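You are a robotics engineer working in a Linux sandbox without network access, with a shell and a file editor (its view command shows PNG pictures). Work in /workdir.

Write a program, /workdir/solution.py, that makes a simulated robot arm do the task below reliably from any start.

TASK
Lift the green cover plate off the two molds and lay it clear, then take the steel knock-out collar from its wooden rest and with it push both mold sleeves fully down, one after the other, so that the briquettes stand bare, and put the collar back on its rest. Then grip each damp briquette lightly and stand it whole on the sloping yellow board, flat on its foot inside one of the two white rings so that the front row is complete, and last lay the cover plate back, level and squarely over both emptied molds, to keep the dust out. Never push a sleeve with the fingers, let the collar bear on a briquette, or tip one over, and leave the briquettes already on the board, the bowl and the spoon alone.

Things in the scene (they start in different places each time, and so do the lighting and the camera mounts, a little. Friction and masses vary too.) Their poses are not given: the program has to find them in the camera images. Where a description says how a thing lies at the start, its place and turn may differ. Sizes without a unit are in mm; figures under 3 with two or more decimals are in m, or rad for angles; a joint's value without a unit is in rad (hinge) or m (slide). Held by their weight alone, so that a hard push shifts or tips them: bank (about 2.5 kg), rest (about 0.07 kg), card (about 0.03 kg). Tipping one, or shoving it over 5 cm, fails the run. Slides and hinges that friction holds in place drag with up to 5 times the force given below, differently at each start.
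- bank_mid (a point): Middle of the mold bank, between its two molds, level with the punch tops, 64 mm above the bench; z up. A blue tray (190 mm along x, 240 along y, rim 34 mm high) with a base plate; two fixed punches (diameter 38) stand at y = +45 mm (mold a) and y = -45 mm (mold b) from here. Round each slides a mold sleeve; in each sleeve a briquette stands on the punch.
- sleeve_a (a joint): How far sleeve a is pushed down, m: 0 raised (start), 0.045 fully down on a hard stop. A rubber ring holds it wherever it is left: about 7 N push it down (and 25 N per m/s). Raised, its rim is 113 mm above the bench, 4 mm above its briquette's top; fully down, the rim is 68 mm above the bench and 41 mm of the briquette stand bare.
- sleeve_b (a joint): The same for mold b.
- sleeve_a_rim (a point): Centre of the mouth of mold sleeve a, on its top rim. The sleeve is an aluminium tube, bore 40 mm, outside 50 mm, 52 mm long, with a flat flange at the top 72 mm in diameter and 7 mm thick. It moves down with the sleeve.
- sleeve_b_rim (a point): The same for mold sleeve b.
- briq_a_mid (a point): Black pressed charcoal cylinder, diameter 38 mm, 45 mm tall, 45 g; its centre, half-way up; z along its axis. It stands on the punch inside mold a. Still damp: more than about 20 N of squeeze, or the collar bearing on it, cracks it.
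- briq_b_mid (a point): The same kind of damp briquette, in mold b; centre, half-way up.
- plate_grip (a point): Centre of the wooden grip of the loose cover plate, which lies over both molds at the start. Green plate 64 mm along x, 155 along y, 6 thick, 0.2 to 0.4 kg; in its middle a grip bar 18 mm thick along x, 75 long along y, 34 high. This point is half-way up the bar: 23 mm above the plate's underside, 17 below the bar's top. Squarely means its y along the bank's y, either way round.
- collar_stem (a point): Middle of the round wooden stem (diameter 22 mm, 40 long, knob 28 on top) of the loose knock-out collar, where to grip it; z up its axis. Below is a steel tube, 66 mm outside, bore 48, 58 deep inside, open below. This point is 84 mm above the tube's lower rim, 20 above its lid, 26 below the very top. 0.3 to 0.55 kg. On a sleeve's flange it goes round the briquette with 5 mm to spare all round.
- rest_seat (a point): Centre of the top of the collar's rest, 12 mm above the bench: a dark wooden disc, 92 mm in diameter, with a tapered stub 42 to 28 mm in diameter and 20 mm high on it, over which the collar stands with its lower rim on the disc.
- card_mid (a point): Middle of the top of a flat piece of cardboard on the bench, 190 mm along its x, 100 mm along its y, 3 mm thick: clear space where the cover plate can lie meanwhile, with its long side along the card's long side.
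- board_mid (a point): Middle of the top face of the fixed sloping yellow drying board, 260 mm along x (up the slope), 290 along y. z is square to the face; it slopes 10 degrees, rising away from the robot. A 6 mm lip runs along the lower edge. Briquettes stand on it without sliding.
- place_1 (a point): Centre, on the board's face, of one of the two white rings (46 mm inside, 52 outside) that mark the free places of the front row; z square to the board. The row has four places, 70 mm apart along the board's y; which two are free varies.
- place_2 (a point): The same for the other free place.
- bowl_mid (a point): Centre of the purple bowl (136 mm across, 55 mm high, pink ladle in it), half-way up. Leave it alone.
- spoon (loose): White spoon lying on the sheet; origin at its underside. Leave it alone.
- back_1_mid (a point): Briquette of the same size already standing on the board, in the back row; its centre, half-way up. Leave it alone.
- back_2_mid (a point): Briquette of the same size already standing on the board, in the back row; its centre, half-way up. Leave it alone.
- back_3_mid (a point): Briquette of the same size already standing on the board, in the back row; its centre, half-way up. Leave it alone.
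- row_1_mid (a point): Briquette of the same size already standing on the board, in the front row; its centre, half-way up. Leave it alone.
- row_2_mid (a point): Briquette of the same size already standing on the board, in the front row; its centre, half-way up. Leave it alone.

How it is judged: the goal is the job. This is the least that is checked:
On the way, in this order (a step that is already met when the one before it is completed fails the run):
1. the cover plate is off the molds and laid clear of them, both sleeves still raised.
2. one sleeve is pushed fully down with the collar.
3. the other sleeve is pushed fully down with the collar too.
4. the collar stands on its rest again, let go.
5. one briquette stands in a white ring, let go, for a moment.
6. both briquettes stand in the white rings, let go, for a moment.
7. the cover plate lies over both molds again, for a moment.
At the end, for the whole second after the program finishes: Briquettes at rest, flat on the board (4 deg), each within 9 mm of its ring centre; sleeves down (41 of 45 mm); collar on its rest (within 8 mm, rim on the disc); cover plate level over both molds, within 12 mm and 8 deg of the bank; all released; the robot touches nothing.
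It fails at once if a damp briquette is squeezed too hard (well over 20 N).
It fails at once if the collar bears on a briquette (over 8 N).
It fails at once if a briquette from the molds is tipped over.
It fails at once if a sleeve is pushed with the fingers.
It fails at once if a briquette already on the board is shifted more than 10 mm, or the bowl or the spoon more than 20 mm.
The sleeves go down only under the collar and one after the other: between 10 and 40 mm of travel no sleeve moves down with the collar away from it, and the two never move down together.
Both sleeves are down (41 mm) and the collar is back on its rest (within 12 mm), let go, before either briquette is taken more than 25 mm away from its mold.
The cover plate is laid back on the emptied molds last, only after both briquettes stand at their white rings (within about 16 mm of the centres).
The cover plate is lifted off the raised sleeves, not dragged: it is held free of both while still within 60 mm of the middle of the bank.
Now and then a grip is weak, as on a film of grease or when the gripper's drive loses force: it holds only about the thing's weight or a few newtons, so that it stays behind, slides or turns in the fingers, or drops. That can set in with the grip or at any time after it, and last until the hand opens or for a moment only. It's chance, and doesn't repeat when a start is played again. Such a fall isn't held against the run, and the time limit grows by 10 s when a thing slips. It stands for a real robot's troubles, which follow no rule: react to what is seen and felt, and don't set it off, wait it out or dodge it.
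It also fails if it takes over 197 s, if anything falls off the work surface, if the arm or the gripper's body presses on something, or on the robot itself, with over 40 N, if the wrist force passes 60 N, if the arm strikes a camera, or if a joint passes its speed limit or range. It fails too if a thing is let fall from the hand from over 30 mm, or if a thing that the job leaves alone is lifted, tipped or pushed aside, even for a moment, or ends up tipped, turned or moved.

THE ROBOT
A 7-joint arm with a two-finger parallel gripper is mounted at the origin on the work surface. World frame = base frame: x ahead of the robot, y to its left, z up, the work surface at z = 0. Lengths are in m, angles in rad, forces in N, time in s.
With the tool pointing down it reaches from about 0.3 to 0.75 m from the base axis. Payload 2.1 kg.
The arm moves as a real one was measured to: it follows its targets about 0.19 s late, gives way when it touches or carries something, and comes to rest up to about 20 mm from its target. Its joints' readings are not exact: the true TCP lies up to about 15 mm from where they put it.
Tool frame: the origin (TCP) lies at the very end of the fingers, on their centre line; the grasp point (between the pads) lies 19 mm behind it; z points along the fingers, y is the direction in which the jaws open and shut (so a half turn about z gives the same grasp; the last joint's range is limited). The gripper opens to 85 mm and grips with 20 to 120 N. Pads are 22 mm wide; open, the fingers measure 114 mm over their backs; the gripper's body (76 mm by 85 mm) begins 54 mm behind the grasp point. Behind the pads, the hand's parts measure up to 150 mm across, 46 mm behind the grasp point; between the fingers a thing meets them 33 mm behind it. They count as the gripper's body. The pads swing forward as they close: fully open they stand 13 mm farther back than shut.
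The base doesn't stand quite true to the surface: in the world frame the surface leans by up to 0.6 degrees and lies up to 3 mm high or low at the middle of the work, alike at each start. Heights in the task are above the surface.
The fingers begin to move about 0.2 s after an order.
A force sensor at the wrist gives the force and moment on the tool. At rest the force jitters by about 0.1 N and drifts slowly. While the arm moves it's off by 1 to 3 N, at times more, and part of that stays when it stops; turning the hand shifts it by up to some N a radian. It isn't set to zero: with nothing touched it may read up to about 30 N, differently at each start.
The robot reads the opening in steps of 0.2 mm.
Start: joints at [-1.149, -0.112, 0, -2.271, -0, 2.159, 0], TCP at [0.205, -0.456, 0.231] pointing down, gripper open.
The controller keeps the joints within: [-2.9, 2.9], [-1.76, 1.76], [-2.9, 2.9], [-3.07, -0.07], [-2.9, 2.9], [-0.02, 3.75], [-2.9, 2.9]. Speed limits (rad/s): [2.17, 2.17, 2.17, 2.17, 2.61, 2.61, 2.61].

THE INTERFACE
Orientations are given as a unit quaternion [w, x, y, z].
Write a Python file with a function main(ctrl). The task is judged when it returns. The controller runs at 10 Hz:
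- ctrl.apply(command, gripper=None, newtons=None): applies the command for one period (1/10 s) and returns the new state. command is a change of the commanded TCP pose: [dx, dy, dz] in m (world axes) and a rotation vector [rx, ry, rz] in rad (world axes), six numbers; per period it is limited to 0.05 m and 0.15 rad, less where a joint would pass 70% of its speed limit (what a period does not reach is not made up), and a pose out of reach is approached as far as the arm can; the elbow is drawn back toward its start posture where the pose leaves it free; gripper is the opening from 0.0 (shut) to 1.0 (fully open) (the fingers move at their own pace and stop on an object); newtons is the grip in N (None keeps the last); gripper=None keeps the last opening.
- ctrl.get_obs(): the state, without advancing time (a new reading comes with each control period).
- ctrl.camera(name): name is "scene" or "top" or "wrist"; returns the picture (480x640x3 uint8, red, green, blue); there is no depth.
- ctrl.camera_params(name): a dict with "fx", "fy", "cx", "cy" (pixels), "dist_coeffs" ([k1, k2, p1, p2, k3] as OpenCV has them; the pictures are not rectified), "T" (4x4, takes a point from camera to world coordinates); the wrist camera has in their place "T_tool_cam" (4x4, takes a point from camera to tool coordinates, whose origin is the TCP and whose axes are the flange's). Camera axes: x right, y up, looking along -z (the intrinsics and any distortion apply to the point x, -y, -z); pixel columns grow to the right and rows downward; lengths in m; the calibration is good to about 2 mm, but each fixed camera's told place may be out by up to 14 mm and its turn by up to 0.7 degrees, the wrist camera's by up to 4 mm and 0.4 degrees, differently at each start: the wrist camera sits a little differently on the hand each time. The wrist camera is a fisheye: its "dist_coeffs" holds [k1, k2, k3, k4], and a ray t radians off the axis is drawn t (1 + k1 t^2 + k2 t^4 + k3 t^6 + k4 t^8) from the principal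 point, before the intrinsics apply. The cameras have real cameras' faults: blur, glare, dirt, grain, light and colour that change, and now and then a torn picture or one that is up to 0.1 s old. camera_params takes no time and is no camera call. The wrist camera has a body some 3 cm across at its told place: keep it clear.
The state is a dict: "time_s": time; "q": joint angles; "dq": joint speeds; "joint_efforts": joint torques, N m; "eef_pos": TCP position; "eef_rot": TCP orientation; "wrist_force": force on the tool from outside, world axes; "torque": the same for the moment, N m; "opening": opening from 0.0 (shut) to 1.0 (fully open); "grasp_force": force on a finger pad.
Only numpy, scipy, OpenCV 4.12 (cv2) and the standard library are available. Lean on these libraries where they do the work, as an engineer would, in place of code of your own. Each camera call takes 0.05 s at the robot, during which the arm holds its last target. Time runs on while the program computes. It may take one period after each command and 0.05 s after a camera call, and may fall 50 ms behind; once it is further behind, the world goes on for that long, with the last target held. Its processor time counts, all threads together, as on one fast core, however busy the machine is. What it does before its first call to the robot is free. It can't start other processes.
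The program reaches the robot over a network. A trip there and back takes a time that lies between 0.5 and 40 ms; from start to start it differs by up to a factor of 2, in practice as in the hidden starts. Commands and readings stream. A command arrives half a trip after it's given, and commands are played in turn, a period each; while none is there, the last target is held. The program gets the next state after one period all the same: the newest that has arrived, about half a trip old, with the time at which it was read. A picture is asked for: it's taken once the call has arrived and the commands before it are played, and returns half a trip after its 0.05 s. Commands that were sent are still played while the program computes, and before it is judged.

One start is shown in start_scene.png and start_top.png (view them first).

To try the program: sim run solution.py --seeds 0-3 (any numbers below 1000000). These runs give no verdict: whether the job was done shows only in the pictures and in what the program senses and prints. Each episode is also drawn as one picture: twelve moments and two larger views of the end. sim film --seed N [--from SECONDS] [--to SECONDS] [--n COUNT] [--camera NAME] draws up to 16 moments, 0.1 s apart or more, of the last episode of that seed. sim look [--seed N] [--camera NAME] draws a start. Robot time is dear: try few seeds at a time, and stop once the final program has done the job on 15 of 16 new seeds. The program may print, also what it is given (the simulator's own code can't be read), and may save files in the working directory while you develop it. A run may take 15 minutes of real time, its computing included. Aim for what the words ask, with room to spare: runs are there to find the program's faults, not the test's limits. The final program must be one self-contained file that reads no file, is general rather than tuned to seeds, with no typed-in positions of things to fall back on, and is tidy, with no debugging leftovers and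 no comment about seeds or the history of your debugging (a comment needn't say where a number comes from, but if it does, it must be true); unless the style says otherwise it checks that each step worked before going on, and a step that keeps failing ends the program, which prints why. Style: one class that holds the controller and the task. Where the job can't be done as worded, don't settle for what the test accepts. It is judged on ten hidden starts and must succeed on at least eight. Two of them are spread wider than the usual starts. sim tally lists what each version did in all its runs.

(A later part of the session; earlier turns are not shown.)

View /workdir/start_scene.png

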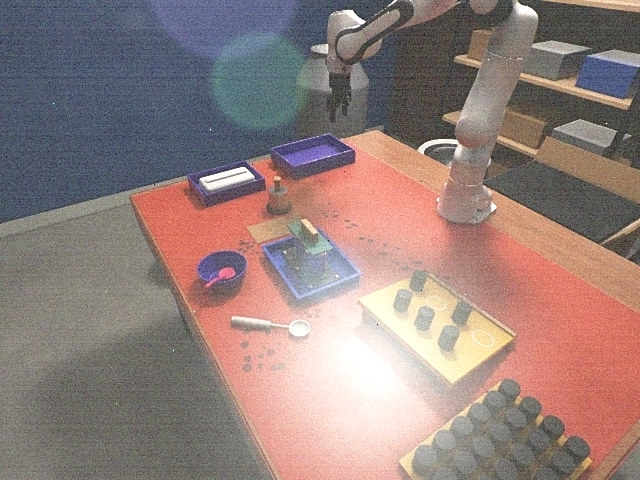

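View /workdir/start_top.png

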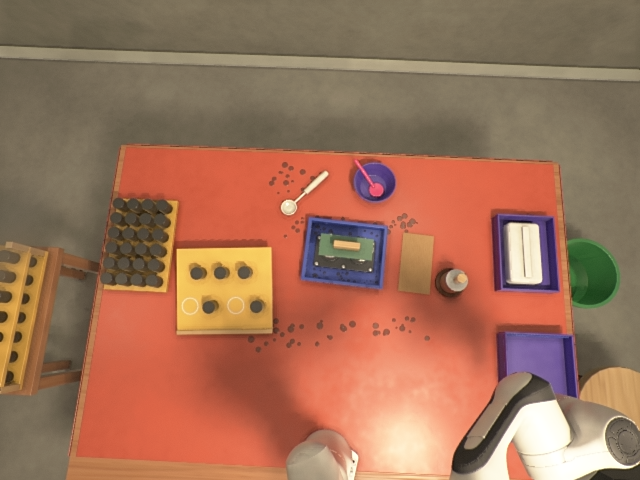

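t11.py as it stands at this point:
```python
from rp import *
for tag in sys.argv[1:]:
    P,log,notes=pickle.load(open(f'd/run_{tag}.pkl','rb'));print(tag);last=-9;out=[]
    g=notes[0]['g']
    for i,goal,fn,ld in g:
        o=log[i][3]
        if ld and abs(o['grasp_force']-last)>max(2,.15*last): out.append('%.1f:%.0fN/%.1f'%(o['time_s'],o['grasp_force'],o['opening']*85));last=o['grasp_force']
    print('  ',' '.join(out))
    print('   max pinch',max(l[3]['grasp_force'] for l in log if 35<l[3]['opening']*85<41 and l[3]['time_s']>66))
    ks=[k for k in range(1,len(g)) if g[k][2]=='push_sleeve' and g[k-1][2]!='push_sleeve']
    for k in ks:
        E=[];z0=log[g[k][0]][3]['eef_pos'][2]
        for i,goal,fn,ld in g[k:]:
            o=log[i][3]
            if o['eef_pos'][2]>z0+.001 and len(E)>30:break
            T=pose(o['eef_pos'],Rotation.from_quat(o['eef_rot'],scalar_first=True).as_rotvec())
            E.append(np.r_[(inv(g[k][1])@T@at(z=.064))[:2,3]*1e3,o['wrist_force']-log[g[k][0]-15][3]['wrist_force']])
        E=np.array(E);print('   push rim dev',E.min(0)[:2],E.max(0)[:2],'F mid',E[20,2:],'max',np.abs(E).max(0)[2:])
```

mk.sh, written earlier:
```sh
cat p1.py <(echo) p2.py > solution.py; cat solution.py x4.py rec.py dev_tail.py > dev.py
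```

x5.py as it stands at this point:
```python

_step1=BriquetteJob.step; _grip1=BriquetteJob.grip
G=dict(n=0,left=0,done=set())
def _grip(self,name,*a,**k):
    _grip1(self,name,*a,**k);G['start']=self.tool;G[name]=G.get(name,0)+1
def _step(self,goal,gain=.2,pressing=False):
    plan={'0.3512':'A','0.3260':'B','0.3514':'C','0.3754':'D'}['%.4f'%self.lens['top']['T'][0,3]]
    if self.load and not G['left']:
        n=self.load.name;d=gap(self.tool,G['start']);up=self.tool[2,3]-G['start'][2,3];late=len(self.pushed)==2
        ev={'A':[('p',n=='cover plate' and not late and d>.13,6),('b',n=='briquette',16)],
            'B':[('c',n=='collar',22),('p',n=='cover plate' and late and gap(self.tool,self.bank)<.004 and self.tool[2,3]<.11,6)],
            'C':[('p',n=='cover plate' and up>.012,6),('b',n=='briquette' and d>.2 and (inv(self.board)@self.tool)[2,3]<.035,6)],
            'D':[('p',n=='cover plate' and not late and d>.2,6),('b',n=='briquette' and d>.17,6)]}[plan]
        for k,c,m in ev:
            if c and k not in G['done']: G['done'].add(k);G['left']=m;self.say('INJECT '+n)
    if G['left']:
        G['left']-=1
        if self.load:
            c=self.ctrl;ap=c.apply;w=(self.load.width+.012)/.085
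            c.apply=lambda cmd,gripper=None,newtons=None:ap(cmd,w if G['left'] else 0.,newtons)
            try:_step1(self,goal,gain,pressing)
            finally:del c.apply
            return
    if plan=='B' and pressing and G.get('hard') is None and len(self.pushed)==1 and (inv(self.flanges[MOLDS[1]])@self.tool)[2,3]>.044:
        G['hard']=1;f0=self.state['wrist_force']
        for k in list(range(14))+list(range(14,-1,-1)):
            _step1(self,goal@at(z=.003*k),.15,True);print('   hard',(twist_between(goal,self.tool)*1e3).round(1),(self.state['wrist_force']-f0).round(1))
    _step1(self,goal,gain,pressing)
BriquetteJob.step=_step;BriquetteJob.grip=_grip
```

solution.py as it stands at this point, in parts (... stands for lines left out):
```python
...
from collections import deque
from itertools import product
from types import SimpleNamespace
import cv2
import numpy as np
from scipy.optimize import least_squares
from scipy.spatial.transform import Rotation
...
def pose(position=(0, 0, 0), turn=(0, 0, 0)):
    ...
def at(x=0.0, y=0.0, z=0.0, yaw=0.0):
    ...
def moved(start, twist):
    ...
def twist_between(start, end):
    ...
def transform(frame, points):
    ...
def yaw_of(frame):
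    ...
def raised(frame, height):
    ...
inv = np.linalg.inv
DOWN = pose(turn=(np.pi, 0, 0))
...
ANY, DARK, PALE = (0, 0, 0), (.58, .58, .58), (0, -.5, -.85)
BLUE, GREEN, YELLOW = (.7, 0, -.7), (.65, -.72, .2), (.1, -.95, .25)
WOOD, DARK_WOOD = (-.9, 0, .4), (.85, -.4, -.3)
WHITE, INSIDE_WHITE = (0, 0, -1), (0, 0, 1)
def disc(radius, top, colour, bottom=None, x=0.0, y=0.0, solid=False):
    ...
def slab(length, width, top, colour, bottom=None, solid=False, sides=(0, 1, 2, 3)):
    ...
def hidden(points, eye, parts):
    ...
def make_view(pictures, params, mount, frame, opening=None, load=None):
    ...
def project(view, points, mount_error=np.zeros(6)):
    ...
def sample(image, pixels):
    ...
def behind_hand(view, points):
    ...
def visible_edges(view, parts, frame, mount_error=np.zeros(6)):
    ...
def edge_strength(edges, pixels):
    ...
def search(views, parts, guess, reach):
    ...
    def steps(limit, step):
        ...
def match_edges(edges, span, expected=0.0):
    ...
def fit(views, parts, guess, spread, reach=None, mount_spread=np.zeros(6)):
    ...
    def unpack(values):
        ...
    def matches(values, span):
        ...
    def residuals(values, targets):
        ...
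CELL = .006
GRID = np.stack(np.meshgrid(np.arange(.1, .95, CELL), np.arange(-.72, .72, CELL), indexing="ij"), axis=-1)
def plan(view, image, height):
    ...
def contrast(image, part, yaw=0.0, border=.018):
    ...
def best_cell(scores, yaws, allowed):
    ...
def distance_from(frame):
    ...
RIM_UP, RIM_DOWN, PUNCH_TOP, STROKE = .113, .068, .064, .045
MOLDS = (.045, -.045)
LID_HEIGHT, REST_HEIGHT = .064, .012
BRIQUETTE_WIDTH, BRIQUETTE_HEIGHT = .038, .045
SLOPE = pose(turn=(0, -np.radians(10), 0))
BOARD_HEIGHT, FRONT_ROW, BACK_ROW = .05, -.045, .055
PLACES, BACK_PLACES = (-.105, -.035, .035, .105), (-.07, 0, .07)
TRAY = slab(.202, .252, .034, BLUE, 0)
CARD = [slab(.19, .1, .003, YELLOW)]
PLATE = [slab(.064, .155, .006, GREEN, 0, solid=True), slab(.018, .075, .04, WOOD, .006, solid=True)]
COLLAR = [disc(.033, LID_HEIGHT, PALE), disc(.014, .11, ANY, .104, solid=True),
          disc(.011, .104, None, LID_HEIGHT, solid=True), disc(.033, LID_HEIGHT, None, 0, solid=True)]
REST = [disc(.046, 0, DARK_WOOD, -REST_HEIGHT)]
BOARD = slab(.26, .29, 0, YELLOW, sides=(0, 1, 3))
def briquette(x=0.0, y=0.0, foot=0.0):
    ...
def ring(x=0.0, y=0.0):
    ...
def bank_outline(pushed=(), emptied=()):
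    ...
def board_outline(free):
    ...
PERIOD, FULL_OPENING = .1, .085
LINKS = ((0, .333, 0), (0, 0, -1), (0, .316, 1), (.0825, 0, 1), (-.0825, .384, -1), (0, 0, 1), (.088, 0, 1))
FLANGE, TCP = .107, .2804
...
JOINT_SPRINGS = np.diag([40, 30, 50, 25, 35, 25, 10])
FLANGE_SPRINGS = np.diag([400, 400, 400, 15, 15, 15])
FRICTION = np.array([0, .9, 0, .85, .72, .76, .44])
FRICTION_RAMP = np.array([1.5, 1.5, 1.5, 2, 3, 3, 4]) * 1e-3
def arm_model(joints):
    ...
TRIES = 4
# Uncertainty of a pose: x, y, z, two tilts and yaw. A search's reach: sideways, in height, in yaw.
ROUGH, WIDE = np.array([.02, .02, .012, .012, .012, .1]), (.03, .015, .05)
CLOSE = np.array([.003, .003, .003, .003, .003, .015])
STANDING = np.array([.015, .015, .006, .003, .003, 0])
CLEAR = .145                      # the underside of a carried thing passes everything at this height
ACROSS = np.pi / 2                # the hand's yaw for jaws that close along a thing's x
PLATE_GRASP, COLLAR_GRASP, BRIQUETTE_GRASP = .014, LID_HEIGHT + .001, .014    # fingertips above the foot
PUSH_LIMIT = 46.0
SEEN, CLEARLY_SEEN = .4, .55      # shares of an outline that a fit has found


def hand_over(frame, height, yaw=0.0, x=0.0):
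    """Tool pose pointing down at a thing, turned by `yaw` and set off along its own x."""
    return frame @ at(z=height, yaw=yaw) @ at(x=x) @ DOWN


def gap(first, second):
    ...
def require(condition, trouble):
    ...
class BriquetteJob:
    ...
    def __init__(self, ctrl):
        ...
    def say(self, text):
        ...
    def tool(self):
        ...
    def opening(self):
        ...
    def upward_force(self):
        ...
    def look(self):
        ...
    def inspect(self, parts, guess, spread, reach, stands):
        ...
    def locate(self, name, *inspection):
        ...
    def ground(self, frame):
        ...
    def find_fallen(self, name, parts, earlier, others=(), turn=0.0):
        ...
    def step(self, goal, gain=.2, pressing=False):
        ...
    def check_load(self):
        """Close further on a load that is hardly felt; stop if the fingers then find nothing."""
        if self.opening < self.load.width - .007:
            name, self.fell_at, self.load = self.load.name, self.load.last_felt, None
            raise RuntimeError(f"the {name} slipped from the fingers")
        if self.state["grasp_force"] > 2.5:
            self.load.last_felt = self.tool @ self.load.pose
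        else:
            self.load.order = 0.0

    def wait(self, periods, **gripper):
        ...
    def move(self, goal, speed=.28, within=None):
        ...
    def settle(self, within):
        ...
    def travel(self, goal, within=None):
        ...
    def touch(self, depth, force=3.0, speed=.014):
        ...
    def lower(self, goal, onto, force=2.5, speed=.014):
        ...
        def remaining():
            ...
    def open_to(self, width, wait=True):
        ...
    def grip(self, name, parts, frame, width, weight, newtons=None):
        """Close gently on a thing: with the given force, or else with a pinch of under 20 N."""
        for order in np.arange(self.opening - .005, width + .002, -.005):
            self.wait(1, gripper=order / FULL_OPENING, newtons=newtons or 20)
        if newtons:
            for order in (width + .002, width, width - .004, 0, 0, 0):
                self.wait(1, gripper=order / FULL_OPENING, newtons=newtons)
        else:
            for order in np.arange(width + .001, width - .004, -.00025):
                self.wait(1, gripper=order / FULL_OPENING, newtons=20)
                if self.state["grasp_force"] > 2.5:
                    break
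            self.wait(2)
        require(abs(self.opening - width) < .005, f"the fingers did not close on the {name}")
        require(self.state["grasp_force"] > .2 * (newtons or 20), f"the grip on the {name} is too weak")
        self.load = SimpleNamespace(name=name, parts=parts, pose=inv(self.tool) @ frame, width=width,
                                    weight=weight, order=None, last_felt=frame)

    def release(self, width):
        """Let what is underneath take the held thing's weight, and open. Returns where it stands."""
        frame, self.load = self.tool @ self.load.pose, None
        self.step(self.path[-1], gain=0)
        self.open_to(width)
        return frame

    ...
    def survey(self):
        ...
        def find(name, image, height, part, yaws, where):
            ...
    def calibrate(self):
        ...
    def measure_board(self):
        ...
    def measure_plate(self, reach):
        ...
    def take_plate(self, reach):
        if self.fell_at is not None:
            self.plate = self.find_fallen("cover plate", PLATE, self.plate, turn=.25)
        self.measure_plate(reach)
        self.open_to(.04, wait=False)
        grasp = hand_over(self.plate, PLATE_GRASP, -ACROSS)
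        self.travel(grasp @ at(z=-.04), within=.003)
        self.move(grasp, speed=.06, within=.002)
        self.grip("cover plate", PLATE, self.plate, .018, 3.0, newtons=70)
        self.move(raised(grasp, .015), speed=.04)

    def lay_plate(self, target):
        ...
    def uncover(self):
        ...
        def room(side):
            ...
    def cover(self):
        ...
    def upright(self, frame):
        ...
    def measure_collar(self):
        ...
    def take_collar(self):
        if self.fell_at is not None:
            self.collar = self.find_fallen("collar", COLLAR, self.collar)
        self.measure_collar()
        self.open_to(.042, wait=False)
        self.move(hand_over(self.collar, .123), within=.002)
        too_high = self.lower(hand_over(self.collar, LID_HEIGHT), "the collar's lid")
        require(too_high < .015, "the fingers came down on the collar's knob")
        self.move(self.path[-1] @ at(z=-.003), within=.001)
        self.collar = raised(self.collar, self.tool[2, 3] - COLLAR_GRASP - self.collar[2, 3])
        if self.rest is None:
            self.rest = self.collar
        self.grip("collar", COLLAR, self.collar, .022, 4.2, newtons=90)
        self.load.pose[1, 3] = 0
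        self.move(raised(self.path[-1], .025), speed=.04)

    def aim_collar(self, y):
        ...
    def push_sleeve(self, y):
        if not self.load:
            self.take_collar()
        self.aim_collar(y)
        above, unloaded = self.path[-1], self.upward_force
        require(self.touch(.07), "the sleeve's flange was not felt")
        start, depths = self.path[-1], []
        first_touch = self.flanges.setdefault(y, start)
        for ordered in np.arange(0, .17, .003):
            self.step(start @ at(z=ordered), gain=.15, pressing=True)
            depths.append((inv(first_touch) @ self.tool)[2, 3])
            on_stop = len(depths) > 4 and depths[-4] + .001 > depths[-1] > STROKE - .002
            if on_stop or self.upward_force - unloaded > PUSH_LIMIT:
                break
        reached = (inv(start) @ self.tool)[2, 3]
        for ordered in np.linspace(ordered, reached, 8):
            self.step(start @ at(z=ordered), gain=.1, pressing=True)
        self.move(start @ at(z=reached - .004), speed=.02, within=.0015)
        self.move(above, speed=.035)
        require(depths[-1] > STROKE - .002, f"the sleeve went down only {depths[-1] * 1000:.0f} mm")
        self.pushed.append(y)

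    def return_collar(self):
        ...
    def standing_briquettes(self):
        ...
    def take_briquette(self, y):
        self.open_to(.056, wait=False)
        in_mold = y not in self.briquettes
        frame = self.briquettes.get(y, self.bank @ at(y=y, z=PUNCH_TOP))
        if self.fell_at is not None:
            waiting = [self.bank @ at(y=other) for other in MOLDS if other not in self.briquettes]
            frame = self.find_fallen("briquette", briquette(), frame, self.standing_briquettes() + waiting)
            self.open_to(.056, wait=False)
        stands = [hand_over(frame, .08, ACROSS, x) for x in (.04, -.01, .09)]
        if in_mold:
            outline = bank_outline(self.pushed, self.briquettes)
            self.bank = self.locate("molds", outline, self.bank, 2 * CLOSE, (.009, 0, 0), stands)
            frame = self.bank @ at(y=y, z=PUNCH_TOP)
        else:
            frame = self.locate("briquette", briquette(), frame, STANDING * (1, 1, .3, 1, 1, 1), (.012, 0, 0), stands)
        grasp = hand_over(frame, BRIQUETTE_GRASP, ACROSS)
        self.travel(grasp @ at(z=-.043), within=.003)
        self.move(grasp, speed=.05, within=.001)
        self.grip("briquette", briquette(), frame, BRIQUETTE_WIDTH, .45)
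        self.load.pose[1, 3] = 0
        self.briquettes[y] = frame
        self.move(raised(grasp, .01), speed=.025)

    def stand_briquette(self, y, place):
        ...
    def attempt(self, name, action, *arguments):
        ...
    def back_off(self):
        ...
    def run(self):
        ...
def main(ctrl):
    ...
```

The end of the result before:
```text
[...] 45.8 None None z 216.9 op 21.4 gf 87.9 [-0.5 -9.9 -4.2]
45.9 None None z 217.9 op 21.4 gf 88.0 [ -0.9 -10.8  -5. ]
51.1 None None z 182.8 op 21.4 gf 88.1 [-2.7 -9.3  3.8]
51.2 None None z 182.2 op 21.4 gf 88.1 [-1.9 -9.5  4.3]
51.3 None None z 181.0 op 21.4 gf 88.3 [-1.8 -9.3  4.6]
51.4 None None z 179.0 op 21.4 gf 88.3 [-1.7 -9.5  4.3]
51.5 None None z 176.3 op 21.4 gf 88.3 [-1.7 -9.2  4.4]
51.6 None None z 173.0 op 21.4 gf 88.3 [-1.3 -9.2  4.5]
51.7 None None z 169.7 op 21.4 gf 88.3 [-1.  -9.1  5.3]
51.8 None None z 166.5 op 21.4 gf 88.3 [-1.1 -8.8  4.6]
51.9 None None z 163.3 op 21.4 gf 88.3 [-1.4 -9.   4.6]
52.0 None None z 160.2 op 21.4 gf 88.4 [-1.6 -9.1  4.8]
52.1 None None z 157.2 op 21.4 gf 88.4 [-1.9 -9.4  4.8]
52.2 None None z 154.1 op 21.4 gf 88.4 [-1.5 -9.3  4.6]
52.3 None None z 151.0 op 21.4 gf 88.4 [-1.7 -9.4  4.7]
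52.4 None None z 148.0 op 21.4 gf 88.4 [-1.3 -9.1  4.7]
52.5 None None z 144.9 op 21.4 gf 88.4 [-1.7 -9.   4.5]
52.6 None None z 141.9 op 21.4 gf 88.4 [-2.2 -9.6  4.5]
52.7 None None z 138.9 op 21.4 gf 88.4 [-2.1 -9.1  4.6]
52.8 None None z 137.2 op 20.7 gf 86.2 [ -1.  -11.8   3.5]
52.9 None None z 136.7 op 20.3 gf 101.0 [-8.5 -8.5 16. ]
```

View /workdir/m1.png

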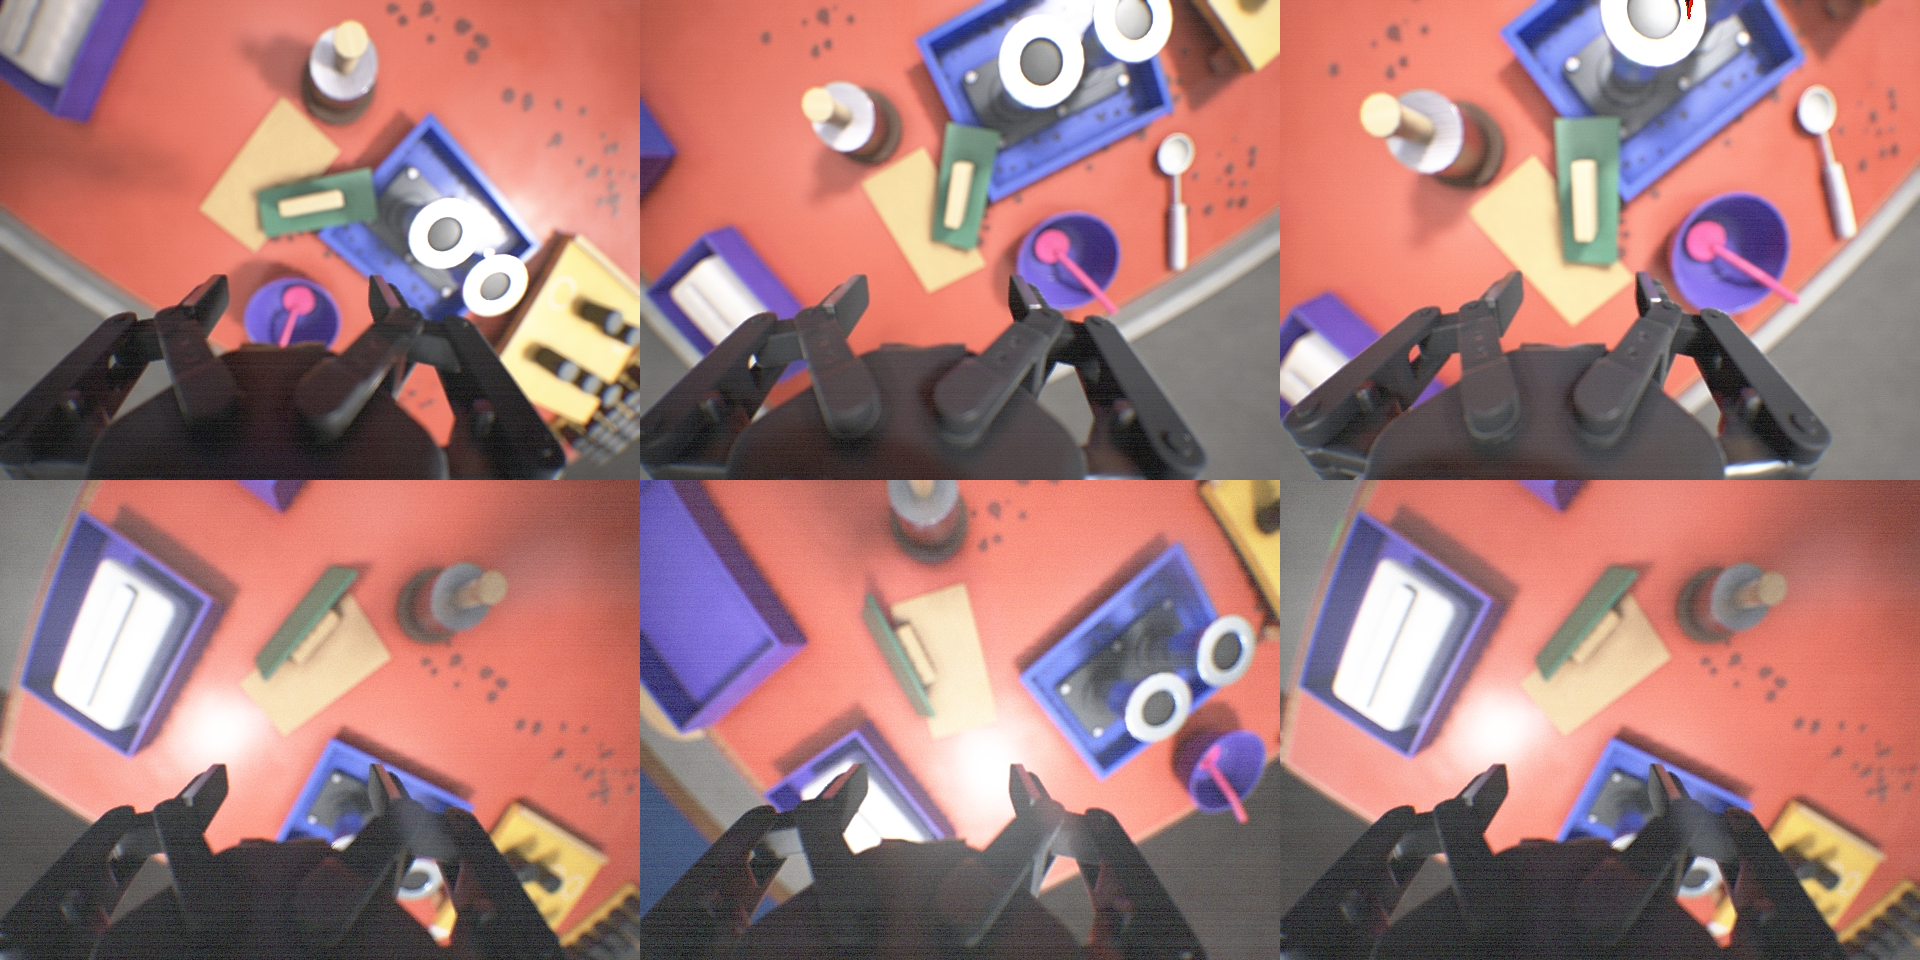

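```bash
cd /workdir; python3 - <<'E'
def rep(s,a,b):
    assert s.count(a)==1,(s.count(a),a); return s.replace(a,b)
s=open('p2.py').read()
s=rep(s,'''        """Close further on a load that is hardly felt; stop if the fingers then find nothing."""''','''        """Close further on a load that is no longer felt; stop if the fingers then find nothing."""''')
s=rep(s,'''        if self.state["grasp_force"] > 2.5:
            self.load.last_felt''','''        if self.state["grasp_force"] > .1:
            self.load.last_felt''')
a=s.index("    def grip(");b=s.index("    def release(")
s=s[:a]+'''    def grip(self, name, parts, frame, width, weight, newtons, squeeze=None):
        """Close gently to `squeeze` under the thing's width; without it, only until the thing is felt."""
        orders = list(np.arange(self.opening - .005, width + .002, -.005))
        if squeeze is None:
            orders += list(np.arange(width + .001, width - .003, -.00025))
        else:
            orders += [width + .002, width, width - squeeze]
        for order in orders:
            self.wait(1, gripper=order / FULL_OPENING, newtons=newtons)
            if squeeze is None and self.state["grasp_force"] > 2.5:
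                break
        self.wait(3)
        require(abs(self.opening - width) < .005, f"the fingers did not close on the {name}")
        require(self.state["grasp_force"] > WEAK * newtons, f"the grip on the {name} is weak")
        self.load = SimpleNamespace(name=name, parts=parts, pose=inv(self.tool) @ frame, width=width,
                                    weight=weight, newtons=newtons, order=None, last_felt=frame)

    def lift_off(self, height, speed):
        """Lift the held thing a little, and put it back if the grip has weakened meanwhile."""
        start, name = self.path[-1], self.load.name
        self.move(raised(start, height), speed=speed)
        if self.state["grasp_force"] < WEAK * self.load.newtons:
            self.move(start, speed=speed / 2, within=.002)
            self.release(self.load.width + .016)
            raise RuntimeError(f"the grip on the {name} weakened")

'''+s[b:]
s=rep(s,"PUSH_LIMIT = 46.0\n","PUSH_LIMIT = 46.0\nWEAK = .3                         # share of the ordered force below which a grip is not trusted\n")
s=rep(s,'''.018, 3.0, newtons=70)
        self.move(raised(grasp, .015), speed=.04)''','''width=.018, weight=3.0, newtons=70, squeeze=.005)
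        self.lift_off(.015, speed=.04)''')
s=rep(s,'''        self.grip("collar", COLLAR, self.collar, .022, 4.2, newtons=90)''','''        # The knob carries the collar; a hard grip would press the finger links on it.
        self.grip("collar", COLLAR, self.collar, width=.022, weight=4.2, newtons=30, squeeze=.0003)''')
s=rep(s,"self.path[-1] @ at(z=-.003), within=.001)","self.path[-1] @ at(z=-.0025), within=.001)")
s=rep(s,'briquette(), frame, BRIQUETTE_WIDTH, .45)','briquette(), frame, width=BRIQUETTE_WIDTH, weight=.45, newtons=20)')
s=rep(s,"        self.move(raised(grasp, .01), speed=.025)","        self.lift_off(.008, speed=.02)")
s=rep(s,'''        start, depths = self.path[-1], []
        first_touch = self.flanges.setdefault(y, start)
        for ordered in np.arange(0, .17, .003):
            self.step(''','''        start, ordered, depths = self.path[-1], 0.0, [0.0]
        first_touch = self.flanges.setdefault(y, start)
        while ordered < .17:
            ordered += .003 if depths[-1] < STROKE - .014 else .0015
            self.step(''')
open('p2.py','w').write(s)
s=open('x5.py').read()
a=s.index("        ev={");b=s.index("        for k,c,m")
s=s[:a]+'''        ev={'A':[('b',n=='briquette' and up>.007,14)],'B':[],
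            'C':[('b',n=='briquette' and d>.1,6)],
            'D':[('b',n=='briquette' and G[n]==2 and d>.3,6),('p',n=='cover plate' and late and up>.002,4)]}[plan]
'''+s[b:]
s=s.replace("if plan=='B' and pressing and G.get('hard') is None and len(self.pushed)==1 and (inv(self.flanges[MOLDS[1]])@self.tool)[2,3]>.044:","if plan in 'AB' and pressing and G.get('hard')!=len(self.pushed) and (inv(self.flanges[MOLDS[len(self.pushed)]])@self.tool)[2,3]>.044:")
s=s.replace("G['hard']=1;f0=self.state['wrist_force']","G['hard']=len(self.pushed);f0=self.state['wrist_force']")
s=s.replace("            _step1(self,goal@at(z=.003*k),.15,True);print('   hard',(twist_between(goal,self.tool)*1e3).round(1),(self.state['wrist_force']-f0).round(1))",
"""            if self.pushed: self.load.order=(.026 if k<12 and not G.get('re') else .0217)/.085;G['re']=G.get('re') or k==12
            _step1(self,goal@at(z=.003*k),.15,True)
            if k%3==2:print('   hard',(twist_between(goal,self.tool)*1e3).round(1),(self.state['wrist_force']-f0).round(1),'%.1f %.1f'%(self.opening*1e3,self.state['grasp_force']))""")
open('x5.py','w').write(s)
E
bash mk.sh; cat solution.py x4.py x5.py rec.py dev_tail.py > e7.py; time sim run e7.py --seeds 5,7,12,14 > o2.txt; grep -v "survey:\|stand_briq\|aim_collar:[78]\|sup 0.[012]" o2.txt; python3 t11.py $(grep TAG o2.txt | awk '{print $2}')
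```

```text
seed 5: ran (114.56 s, 2.69 s of it while the program computed)
  peaks (forces smoothed over 0.04 s; joint_speed as a share of its limit): {'wrist_N': 29.07, 'joint_speed': 0.65}
  printed:
       fit   4.9 inspect:2 [595.2 -36.1 114.1  -0.6  -0.3  -7.1] d [  7.2  -5.4   1.1 -10.3  -4.7 -16.6] sup 0.98 
       lower what the cover plate is to lie on 0.4 gf 69.9
      16.1 s  lay the cover plate aside: done
       fit  23.0 calibrate:7 [594.7 -37.2   1.3  -0.2  -0.6  -7.1] d [ -0.7  -2.    0.2  -5.3 -10.4 -17.1] sup 0.98 [ 2.3  0.6  0.  -0.6 -1.  -0. ]
      22.9 s  measure the molds: done
       fit  25.7 inspect:4 [ 515.5 -260.2   10.5   -0.3   -0.6   -7.1] d [ 0.3 -8.8 -2.6 -0.5  0.7  0. ] sup 0.99 
       lower the collar's lid 3.1 gf 1.6
       fit  35.1 aim_collar:1 [598.    8.4 126.   -0.4  -0.4  -7. ] d [-0.4  0.9  0.   0.   0.   0. ] sup 0.85 
       hard [ 0.   0.4 19.5 -0.5 -0.5 -0.3] [-2.  -0.1  4.2] 23.1 36.2
       hard [-0.   0.4 19.4 -0.1 -0.6 -0.2] [-2.5 -0.   8.8] 23.1 37.8
       hard [-0.1  0.4 19.2 -0.3 -0.3 -0.3] [-2.   0.2 12.4] 23.1 39.0
       hard [-0.2  0.4 19.1 -0.  -0.1  0.1] [-2.7  0.4 17.4] 23.1 40.8
       hard [-0.3  0.4 18.9  0.3  0.2 -0.4] [-3.4  0.3 22.2] 23.1 42.7
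       hard [-0.3  0.4 18.9 -0.   0.3 -0.2] [-3.5  0.5 23.1] 23.1 43.1
       hard [-0.2  0.3 19.   0.   0.1 -0.3] [-2.6  0.7 18.5] 23.1 41.4
       hard [-0.2  0.3 19.2 -0.2 -0.2 -0.3] [-1.7  0.8 13.7] 23.1 39.6
       hard [-0.1  0.3 19.3 -0.1 -0.4 -0.5] [-0.9  0.8  8.9] 23.1 37.8
      46.8 s  push sleeve a: done
       fit  50.1 aim_collar:1 [585.5 -79.6 126.2  -0.3  -0.5  -7. ] d [-0.9  1.1  0.   0.   0.   0. ] sup 0.77 
       hard [ 0.3  0.3 20.7  0.2 -0.7  0.9] [-2.9  0.9  4. ] 26.1 4.5
       hard [ 0.2  0.3 20.6  0.3 -0.7  0.9] [-2.9  0.6  9.1] 26.1 7.3
       hard [ 0.1  0.3 20.4  0.4 -0.5  0.8] [-2.7  0.8 13. ] 26.1 9.3
       hard [ 0.   0.3 20.3  0.5 -0.3  0.8] [-2.8  0.8 16.9] 26.1 11.3
       hard [ 0.   0.6 20.3  0.1 -0.2  0.6] [-4.1  1.4 23. ] 23.5 32.9
       hard [ 0.   0.6 20.2  0.4 -0.2  0.5] [-4.   1.3 23.3] 23.5 33.0
       hard [ 0.1  0.6 20.4  0.4 -0.5  0.6] [-3.1  1.2 18.5] 23.5 32.1
       hard [ 0.1  0.6 20.5  0.4 -0.7  0.5] [-2.1  1.3 13.5] 23.5 31.9
       hard [ 0.2  0.6 20.7  0.4 -0.9  0.5] [-1.3  1.2  8.6] 23.3 31.4
      61.3 s  push sleeve b: done
       fit  64.0 return_collar:1 [ 516.  -261.1   15.9   -0.3   -0.6   -7.1] d [ 0.5 -0.8  1.2  0.   0.   0. ] sup 0.82 
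       lower the collar's rest -0.2 gf 31.3
       fit  72.8 inspect:4 [ 517.8 -260.8   11.    -0.4   -0.7   -7. ] d [ 0.6  0.6 -3.6 -0.8  0.8 -0. ] sup 0.99 
      72.8 s  return the collar: done
       fit  76.3 inspect:15 [569.2 302.6  48.1   0.2 -10.4   4.6] d [  0.8   4.6  -3.    3.4  -6.1 -17.9] sup 0.89 
      76.1 s  measure the board: done
       fit  78.6 inspect:9 [593.3 -35.7   1.4  -0.2  -0.7  -7. ] d [-2.4  2.5 -0.   2.8  0.7 -0.9] sup 0.92 
      83.1 s  INJECT briquette
      84.8 s  stand briquette a on the board: the briquette slipped from the fingers
       fit  90.4 briquette:2 [596.7  11.5  53.3  -0.2  -0.7  -7. ] d [ -1.4   2.4 -12.   -0.   -0.   -0. ] sup 0.78 
       fit  90.4 briquette:2 [572.9 -35.5   6.2  -0.2  -0.7  -7.1] d [31.3 15.7 -2.7  0.   0.1 -0. ] sup 0.39 
       fit  90.5 briquette:2 [536.7  67.2   9.3  -0.2  -0.7  -7.1] d [-4.9 -1.6  0.9  0.  -0.  -0. ] sup 0.36 
       fit  90.5 briquette:2 [585.6 -66.7  62.9  -0.2  -0.7  -7.1] d [-15.4 -15.7  -6.7   0.    0.    0. ] sup 0.41 
       fit  90.5 briquette:2 [596.5  11.6  55.5  -0.2  -0.7  -7.1] d [ -4.4   2.6 -13.8  -0.   -0.   -0. ] sup 0.77 
       fit  90.5 briquette:2 [620.9  57.3   8.8  -0.2  -0.7  -7.1] d [ 19.2 -11.4  -0.3   0.    0.   -0. ] sup 0.40 
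       fit  90.6 briquette:2 [652.1  22.    7.9  -0.2  -0.7  -7.1] d [-9.5 13.2 -2.1 -0.   0.   0. ] sup 0.37 
       fit  90.6 briquette:2 [623.3  57.6   9.5  -0.2  -0.7  -7.1] d [-38.4 -11.2  -0.3  -0.   -0.1   0. ] sup 0.39 
       fit  94.0 inspect:2 [595.2   6.1  52.3  -0.2  -0.7  -7. ] d [-1.5 -5.4 -1.  -0.  -0.   0. ] sup 0.96 
      98.6 s  stand briquette a on the board: the fingers did not close on the briquette
       fit 101.0 inspect:2 [594.8   4.7  63.6  -0.2  -0.7  -7. ] d [-3.3 -4.5 -1.7 -0.   0.   0. ] sup 0.93 
     105.7 s  stand briquette a on the board: the grip on the briquette is weak
       fit 108.3 inspect:2 [594.8   4.1  63.7  -0.2  -0.7  -7. ] d [-3.3 -5.1 -1.6 -0.  -0.   0. ] sup 0.86 
     113.3 s  stand briquette a on the board: the grip on the briquette is weak
    Stopped: 'stand briquette a on the board' failed 4 times
    TAG 0.3512_0.0040
seed 7: ran (133.34 s, 3.57 s of it while the program computed)
  peaks (forces smoothed over 0.04 s; joint_speed as a share of its limit): {'wrist_N': 33.52, 'joint_speed': 0.67}
  printed:
       fit   4.6 inspect:2 [467.5 -88.8 116.4  -0.7   0.3  -8. ] d [  2.7  -5.9   3.4 -11.    7.  -29.5] sup 0.93 
       lower what the cover plate is to lie on 0.8 gf 68.3
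      15.4 s  lay the cover plate aside: done
       fit  22.3 calibrate:7 [469.6 -87.    3.3  -0.2  -0.4  -8.1] d [  2.1   0.7  -0.1  -4.2  -5.9 -22.9] sup 0.98 [-1.  -1.4 -0.  -1.  -2.9 -0.2]
      22.1 s  measure the molds: done
       fit  25.4 inspect:4 [ 544.1 -427.    13.2   -0.2   -0.3   -8.1] d [ -2.6 -13.1  -2.2  -0.3   0.6  -0. ] sup 0.89 
       lower the collar's lid 0.6 gf 1.5
       fit  37.9 aim_collar:1 [477.1 -41.8 127.9  -0.1  -0.5  -8.1] d [ 1.2 -0.   0.   0.   0.   0. ] sup 0.43 
       hard [ 0.2 -0.  18.8  0.3 -0.6  0.7] [-2.6  0.5  6.9] 23.1 30.0
       hard [ 0.2 -0.  18.6  0.4 -1.4  0.7] [-3.7  0.5 12.5] 23.1 30.0
       hard [ 0.1 -0.  18.4  0.5 -1.4  0.6] [-3.6  0.4 16.8] 23.1 30.1
       hard [-0.1 -0.  18.2  0.6 -1.2  0.6] [-3.4  0.5 20.8] 23.1 30.1
       hard [-0.2  0.  18.   0.7 -0.8  0.6] [-3.8  0.6 26.6] 23.1 30.2
       hard [-0.2  0.  18.   0.7 -0.7  0.5] [-3.7  0.4 27.6] 23.1 30.2
       hard [-0.1  0.  18.1  0.8 -1.1  0.5] [-3.3  0.4 22.4] 23.1 30.2
       hard [-0.   0.  18.3  0.7 -1.4  0.4] [-2.6  0.3 17.1] 23.1 30.1
       hard [ 0.1  0.  18.5  0.5 -1.8  0.4] [-2.2  0.2 11.9] 23.1 30.0
      49.5 s  push sleeve a: done
       fit  52.1 aim_collar:1 [ 462.3 -130.2  127.7   -0.1   -0.4   -8.2] d [ 1.  -0.3  0.   0.   0.   0. ] sup 0.39 
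       hard [-0.2 -0.1 20.8 -0.3 -0.5 -0.9] [-3.6  0.6  7.3] 26.1 6.3
       hard [-0.2 -0.1 20.7 -0.3 -0.4 -1. ] [-3.4  0.8 11.2] 26.1 8.5
       hard [-0.4 -0.  20.6 -0.2 -0.3 -1. ] [-2.8  1.1 15.1] 26.1 10.5
       hard [-0.4 -0.  20.4 -0.2  0.  -0.9] [-4.   1.2 20.6] 26.1 13.2
       hard [-0.5 -0.3 20.4  0.3 -0.2 -1. ] [-4.9  0.5 27.3] 23.5 33.1
       hard [-0.5 -0.3 20.4  0.3 -0.2 -0.9] [-4.6  0.9 27.3] 23.5 33.1
       hard [-0.5 -0.4 20.5  0.2 -0.4 -0.9] [-3.7  0.5 21.8] 23.5 32.2
       hard [-0.4 -0.4 20.7  0.1 -0.7 -1. ] [-2.8  0.  16.2] 23.5 31.2
       hard [-0.3 -0.4 20.8  0.  -0.9 -0.9] [-1.9 -0.1 10.9] 23.5 30.9
      63.9 s  push sleeve b: done
       fit  67.6 return_collar:1 [ 542.  -427.4   16.3   -0.2   -0.3   -8.1] d [-2.1 -0.4  1.3  0.   0.   0. ] sup 0.34 
       lower the collar's rest -0.4 gf 31.9
       fit  77.3 inspect:4 [ 547.4 -427.2   12.8   -0.2   -0.5   -7.9] d [ 2.2  0.4 -1.9 -0.4  0.2 -0. ] sup 0.99 
      77.3 s  return the collar: done
       fit  81.6 inspect:15 [615.2 305.7  50.8   0.1 -10.8   5.4] d [  9.    3.1  -2.6   2.9 -13.7 -29.9] sup 0.89 
      81.3 s  measure the board: done
       fit  84.4 inspect:9 [469.1 -85.7   3.4   0.   -0.7  -8.1] d [-0.7  1.5 -1.1  2.9 -3.7 -2.8] sup 0.97 
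       lower the board 0.4 gf 16.7
       fit  98.7 inspect:2 [558.7 407.8  44.2   0.2 -11.    5.4] d [-0.9 -0.4  0.4  0.   0.   0. ] sup 0.88 
      98.6 s  stand briquette a on the board: done
       fit 102.1 inspect:7 [469.7 -86.5   2.5   0.1  -0.6  -8.2] d [ 0.6 -0.7 -0.9  1.5  0.8 -1.8] sup 0.97 
       lower the board -1.6 gf 16.9
       fit 116.5 inspect:2 [573.7 267.1  43.9   0.2 -11.1   5.4] d [-0.9 -1.5  0.4  0.   0.   0. ] sup 0.88 
     116.4 s  stand briquette b on the board: done
       fit 120.5 inspect:2 [ 601.7 -311.6    7.8    0.2    1.1   77.9] d [  3.   19.1   0.1 -15.2   8.2  11.9] sup 0.96 
       lower what the cover plate is to lie on 2.1 gf 69.5
       fit 131.9 inspect:2 [470.  -87.3  70.2  -0.1   0.   -8.1] d [ 0.6 -1.3 -2.3 -5.  11.  -0.1] sup 0.89 
     131.8 s  lay the cover plate back: done
    TAG 0.3260_0.0026
seed 12: ran (111.06 s, 2.81 s of it while the program computed)
  peaks (forces smoothed over 0.04 s; joint_speed as a share of its limit): {'wrist_N': 11.8, 'joint_speed': 0.69}
  printed:
       fit   4.2 inspect:2 [ 481.2 -111.2  117.2   -0.    -0.1   -9.6] d [  4.5 -17.4   4.2  -0.8  -1.2 -19. ] sup 0.90 
       lower what the cover plate is to lie on 0.7 gf 68.7
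      16.0 s  lay the cover plate aside: done
       fit  22.9 calibrate:7 [ 482.4 -111.5    5.7   -0.1   -0.3   -9.6] d [  1.3  -1.4   1.4  -3.1  -4.8 -20.7] sup 0.96 [ 0.9  0.4  0.   4.  -1.4 -0. ]
      22.5 s  measure the molds: done
       fit  25.3 inspect:4 [ 322.8 -318.4   13.1   -0.2   -0.3   -9.6] d [-3.6 -7.  -3.1 -1.4  0.3 -0. ] sup 1.00 
       lower the collar's lid -0.3 gf 1.0
       fit  35.0 aim_collar:1 [490.1 -67.9 130.5  -0.3  -0.3  -9.4] d [ 1.2 -0.9  0.   0.   0.   0. ] sup 0.76 
      44.4 s  push sleeve a: done
       fit  46.3 aim_collar:1 [ 474.4 -155.2  130.8   -0.4   -0.1   -9.8] d [ 1.2 -1.1  0.   0.   0.   0. ] sup 0.70 
      55.4 s  push sleeve b: done
       fit  58.3 return_collar:1 [ 322.6 -315.1   15.8   -0.2   -0.3   -9.6] d [-0.2  3.3  1.6  0.   0.   0. ] sup 0.63 
       lower the collar's rest 0.3 gf 29.7
       fit  66.5 inspect:4 [ 325.3 -319.5   12.7   -0.2   -0.5   -9.6] d [ 1.  -0.1 -1.9 -1.3 -0.  -0. ] sup 0.90 
      66.5 s  return the collar: done
       fit  70.1 inspect:15 [596.2 214.4  52.9  -0.1 -10.6   4.3] d [  5.6   2.1  -1.4  -0.1 -10.8 -23.3] sup 0.89 
      70.0 s  measure the board: done
       fit  72.8 inspect:9 [ 481.6 -110.2    4.7   -0.4   -0.6   -9.7] d [-1.8  2.1 -0.1 -4.4 -1.2 -1.2] sup 0.88 
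      78.6 s  INJECT briquette
      79.5 s  stand briquette a on the board: the briquette slipped from the fingers
       fit  84.9 briquette:2 [479.4 -72.8  72.1  -0.4  -0.6  -9.7] d [-9.2 -7.4  3.7  0.   0.  -0. ] sup 0.42 
       fit  85.0 briquette:2 [564.6 110.4  26.1   0.9 -10.6  -0.8] d [ 31.4  21.1 -13.3  -0.    0.    0. ] sup 0.78 
       fit  85.0 briquette:2 [556.2 175.1  44.8   0.9 -10.6  -0.8] d [23.2 25.8  4.6 -0.1  0.1  0. ] sup 0.97 
       fit  85.0 briquette:2 [556.2 175.1  44.9   0.9 -10.6  -0.8] d [ 23.3 -34.1   4.    0.1   0.1  -0. ] sup 0.97 
       fit  85.0 briquette:2 [562.7 111.5  34.8   0.9 -10.6  -0.8] d [-28.4  22.3 -15.5  -0.   -0.1   0. ] sup 0.67 
       fit  85.1 briquette:2 [555.7 174.9  48.6   0.9 -10.6  -0.8] d [-35.3  25.8  -2.5  -0.1  -0.1   0. ] sup 0.97 
       fit  85.1 briquette:2 [555.6 174.9  48.8   0.9 -10.6  -0.8] d [-35.2 -34.2  -3.    0.1  -0.1  -0. ] sup 0.97 
       fit  88.3 inspect:2 [562.2 104.2  26.1   0.9 -10.6  -0.8] d [-2.4 -6.2  0.   0.   0.  -0. ] sup 0.99 
      94.3 s  stand briquette a on the board: the grip on the briquette is weak
       fit  97.4 inspect:2 [485.4 -67.9  67.   -0.4  -0.6  -9.7] d [-3.2 -2.6 -1.4 -0.1  0.   0. ] sup 0.86 
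     102.5 s  stand briquette a on the board: the grip on the briquette is weak
       fit 104.8 inspect:2 [485.2 -69.7  67.   -0.4  -0.6  -9.7] d [-3.4 -4.3 -1.4 -0.1  0.   0. ] sup 0.93 
     109.7 s  stand briquette a on the board: the grip on the briquette is weak
    Stopped: 'stand briquette a on the board' failed 4 times
    TAG 0.3514_0.0191
seed 14: ran (133.57 s, 3.37 s of it while the program computed)
  peaks (forces smoothed over 0.04 s; joint_speed as a share of its limit): {'wrist_N': 10.53, 'joint_speed': 0.66}
  printed:
       fit   5.1 inspect:2 [ 643.3 -172.4  116.5   -0.1    0.     7.3] d [  0.2 -25.3   3.5  -1.6   0.2 -32.6] sup 0.89 
       lower what the cover plate is to lie on -0.8 gf 69.0
      15.5 s  lay the cover plate aside: done
       fit  22.3 calibrate:7 [ 643.7 -170.4    3.7   -0.6   -0.     7.6] d [  0.1   2.    0.2  -9.5  -1.6 -35. ] sup 0.98 [-2.4  1.3  0.   2.8  0.9  0.2]
      22.0 s  measure the molds: done
       fit  24.9 inspect:4 [ 347.5 -302.4   11.6   -0.6   -0.1    7.6] d [ 1.3 -1.1 -3.9 -0.2 -1.2 -0. ] sup 0.90 
       lower the collar's lid 1.2 gf 1.3
       fit  35.0 aim_collar:1 [ 637.7 -124.9  128.3   -0.7    0.1    7.4] d [ 0.6 -0.1  0.   0.   0.   0. ] sup 0.75 
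      44.0 s  push sleeve a: done
       fit  47.0 aim_collar:1 [ 649.  -212.7  129.9   -0.6    0.     7.7] d [ 0.6 -0.1  0.   0.   0.   0. ] sup 0.71 
      56.7 s  push sleeve b: done
       fit  59.5 return_collar:1 [ 345.7 -300.1   15.1   -0.6   -0.1    7.6] d [-1.8  2.4  0.8  0.   0.   0. ] sup 0.70 
       lower the collar's rest 0.6 gf 31.3
       fit  67.8 inspect:4 [ 346.7 -299.7   11.5   -0.6   -0.2    7.4] d [-0.1  1.6 -3.6 -0.3 -0.8  0. ] sup 0.95 
      67.6 s  return the collar: done
       fit  71.2 inspect:15 [596.8 180.7  51.   -0.1 -10.7   4.5] d [  9.9   6.1  -2.5  -1.3 -12.2 -34.1] sup 0.91 
      71.0 s  measure the board: done
       fit  73.2 inspect:9 [ 643.5 -169.     5.2   -0.8   -0.5    7.8] d [-0.7  1.9  0.7 -2.4 -7.7  8.2] sup 0.85 
       lower the board 1.5 gf 16.6
       fit  87.5 inspect:2 [541.2 284.   42.5  -0.2 -10.9   4.3] d [-1.5 -0.7  0.5  0.   0.   0. ] sup 0.92 
      87.5 s  stand briquette a on the board: done
       fit  90.9 inspect:7 [ 643.5 -169.4    4.7   -0.6   -0.4    7.5] d [ 0.  -0.5 -0.5  3.1  2.9 -5.9] sup 0.97 
      97.6 s  INJECT briquette
      98.5 s  stand briquette b on the board: the briquette slipped from the fingers
       fit 104.1 briquette:2 [536.6 102.4  30.9  -0.2 -10.9   4.6] d [21.6 10.3 -3.6 -0.   0.  -0. ] sup 0.41 
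       fit 104.1 briquette:2 [532.8 166.2  31.2  -0.2 -10.9   4.6] d [17.9 14.1 -4.  -0.   0.  -0. ] sup 0.37 
       fit 104.1 briquette:2 [561.5  73.5  43.9  -0.2 -10.9   4.6] d [-11.4 -18.4  -1.8  -0.    0.    0. ] sup 0.84 
       fit 104.2 briquette:2 [556.3 143.1  47.9  -0.2 -10.9   4.6] d [-16.4  -8.8   1.7   0.   -0.    0. ] sup 0.93 
       fit 104.2 briquette:2 [559.2 208.1  28.1  -0.2 -10.9   4.6] d [-13.3  -3.8 -18.8   0.   -0.1   0. ] sup 0.81 
       fit 104.2 briquette:2 [656.  115.7  60.6  -0.2 -10.9   4.6] d [25.3 23.9  3.9 -0.1  0.  -0. ] sup 0.84 
       fit 104.2 briquette:2 [650.1 184.6  62.6  -0.2 -10.9   4.6] d [19.5 32.8  5.3 -0.   0.1  0. ] sup 0.89 
       fit 104.2 briquette:2 [650.1 184.7  62.6  -0.2 -10.9   4.6] d [ 19.7 -27.1   4.6   0.1   0.1   0. ] sup 0.89 
       fit 108.2 inspect:2 [551.1 209.   27.6  -0.2 -10.9   4.6] d [-8.2  0.9 -0.5 -0.  -0.   0. ] sup 0.99 
     114.4 s  stand briquette b on the board: the grip on the briquette is weak
       fit 118.7 inspect:2 [ 648.1 -220.1   68.1   -0.6   -0.4    7.5] d [-0.8 -6.7 -1.1 -0.  -0.  -0. ] sup 0.89 
     123.9 s  stand briquette b on the board: the grip on the briquette is weak
       fit 126.3 inspect:2 [ 646.8 -220.    68.    -0.6   -0.4    7.5] d [-2.1 -6.5 -1.2 -0.  -0.  -0. ] sup 0.89 
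     132.3 s  stand briquette b on the board: the grip on the briquette is weak
    Stopped: 'stand briquette b on the board' failed 4 times
    TAG 0.3754_0.0265
seed 5 drawn, picture: /workdir/pics/film_46_5.png
seed 7 drawn, picture: /workdir/pics/film_46_7.png
seed 12 drawn, picture: /workdir/pics/film_46_12.png
seed 14 drawn, picture: /workdir/pics/film_46_14.png
4 run
0.3512_0.0040
   8.5:70N/16.8 31.2:29N/23.1 32.1:34N/23.1 82.5:17N/37.3 83.4:0N/49.4
   max pinch 17.43624061346054
   push rim dev [-0.5 -0.2] [1.4 1.3] F mid [ 0.2  0.2 10.2] max [ 2.2  1.3 14.9]
   push rim dev [-1.8 -0.5] [2.5 2.4] F mid [ 2.2  0.5 10.7] max [ 2.6  2.2 14.9]
0.3260_0.0026
   8.1:68N/16.8 33.6:29N/23.1 88.6:17N/37.3 124.2:70N/16.8
   max pinch 17.29006826877594
   push rim dev [-1.2 -1.1] [2.  0.6] F mid [ 0.8 -1.1  9. ] max [ 2.1  1.1 15.9]
   push rim dev [-0.7 -2.4] [2.6 1.2] F mid [ 1.3 -1.9 10.4] max [ 2.5  2.7 16.2]
0.3514_0.0191
   7.8:69N/16.8 31.1:29N/23.1 76.9:16N/37.3 78.9:0N/49.4
   max pinch 16.29946768283844
   push rim dev [-1.2 -0.6] [1.8 1.6] F mid [-0.8  0.2 10.6] max [ 3.3  1.  15.9]
   push rim dev [-1.  -0.5] [1.6 1.7] F mid [-0.4  0.6 10.7] max [ 3.   1.5 16.7]
0.3754_0.0265
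   8.5:69N/16.8 30.5:29N/23.1 77.5:16N/37.3 97.9:0N/49.4
   max pinch 16.603873372077942
   push rim dev [-1.8 -1.2] [1.6 3.2] F mid [-1.7  1.8 10.9] max [ 2.6  2.3 14.4]
   push rim dev [-4.3 -1.1] [3.2 2.4] F mid [ 2.5  0.9 10.8] max [ 2.8  1.4 14.1]

real	3m40.977s
user	0m0.051s
sys	0m0.015s
```

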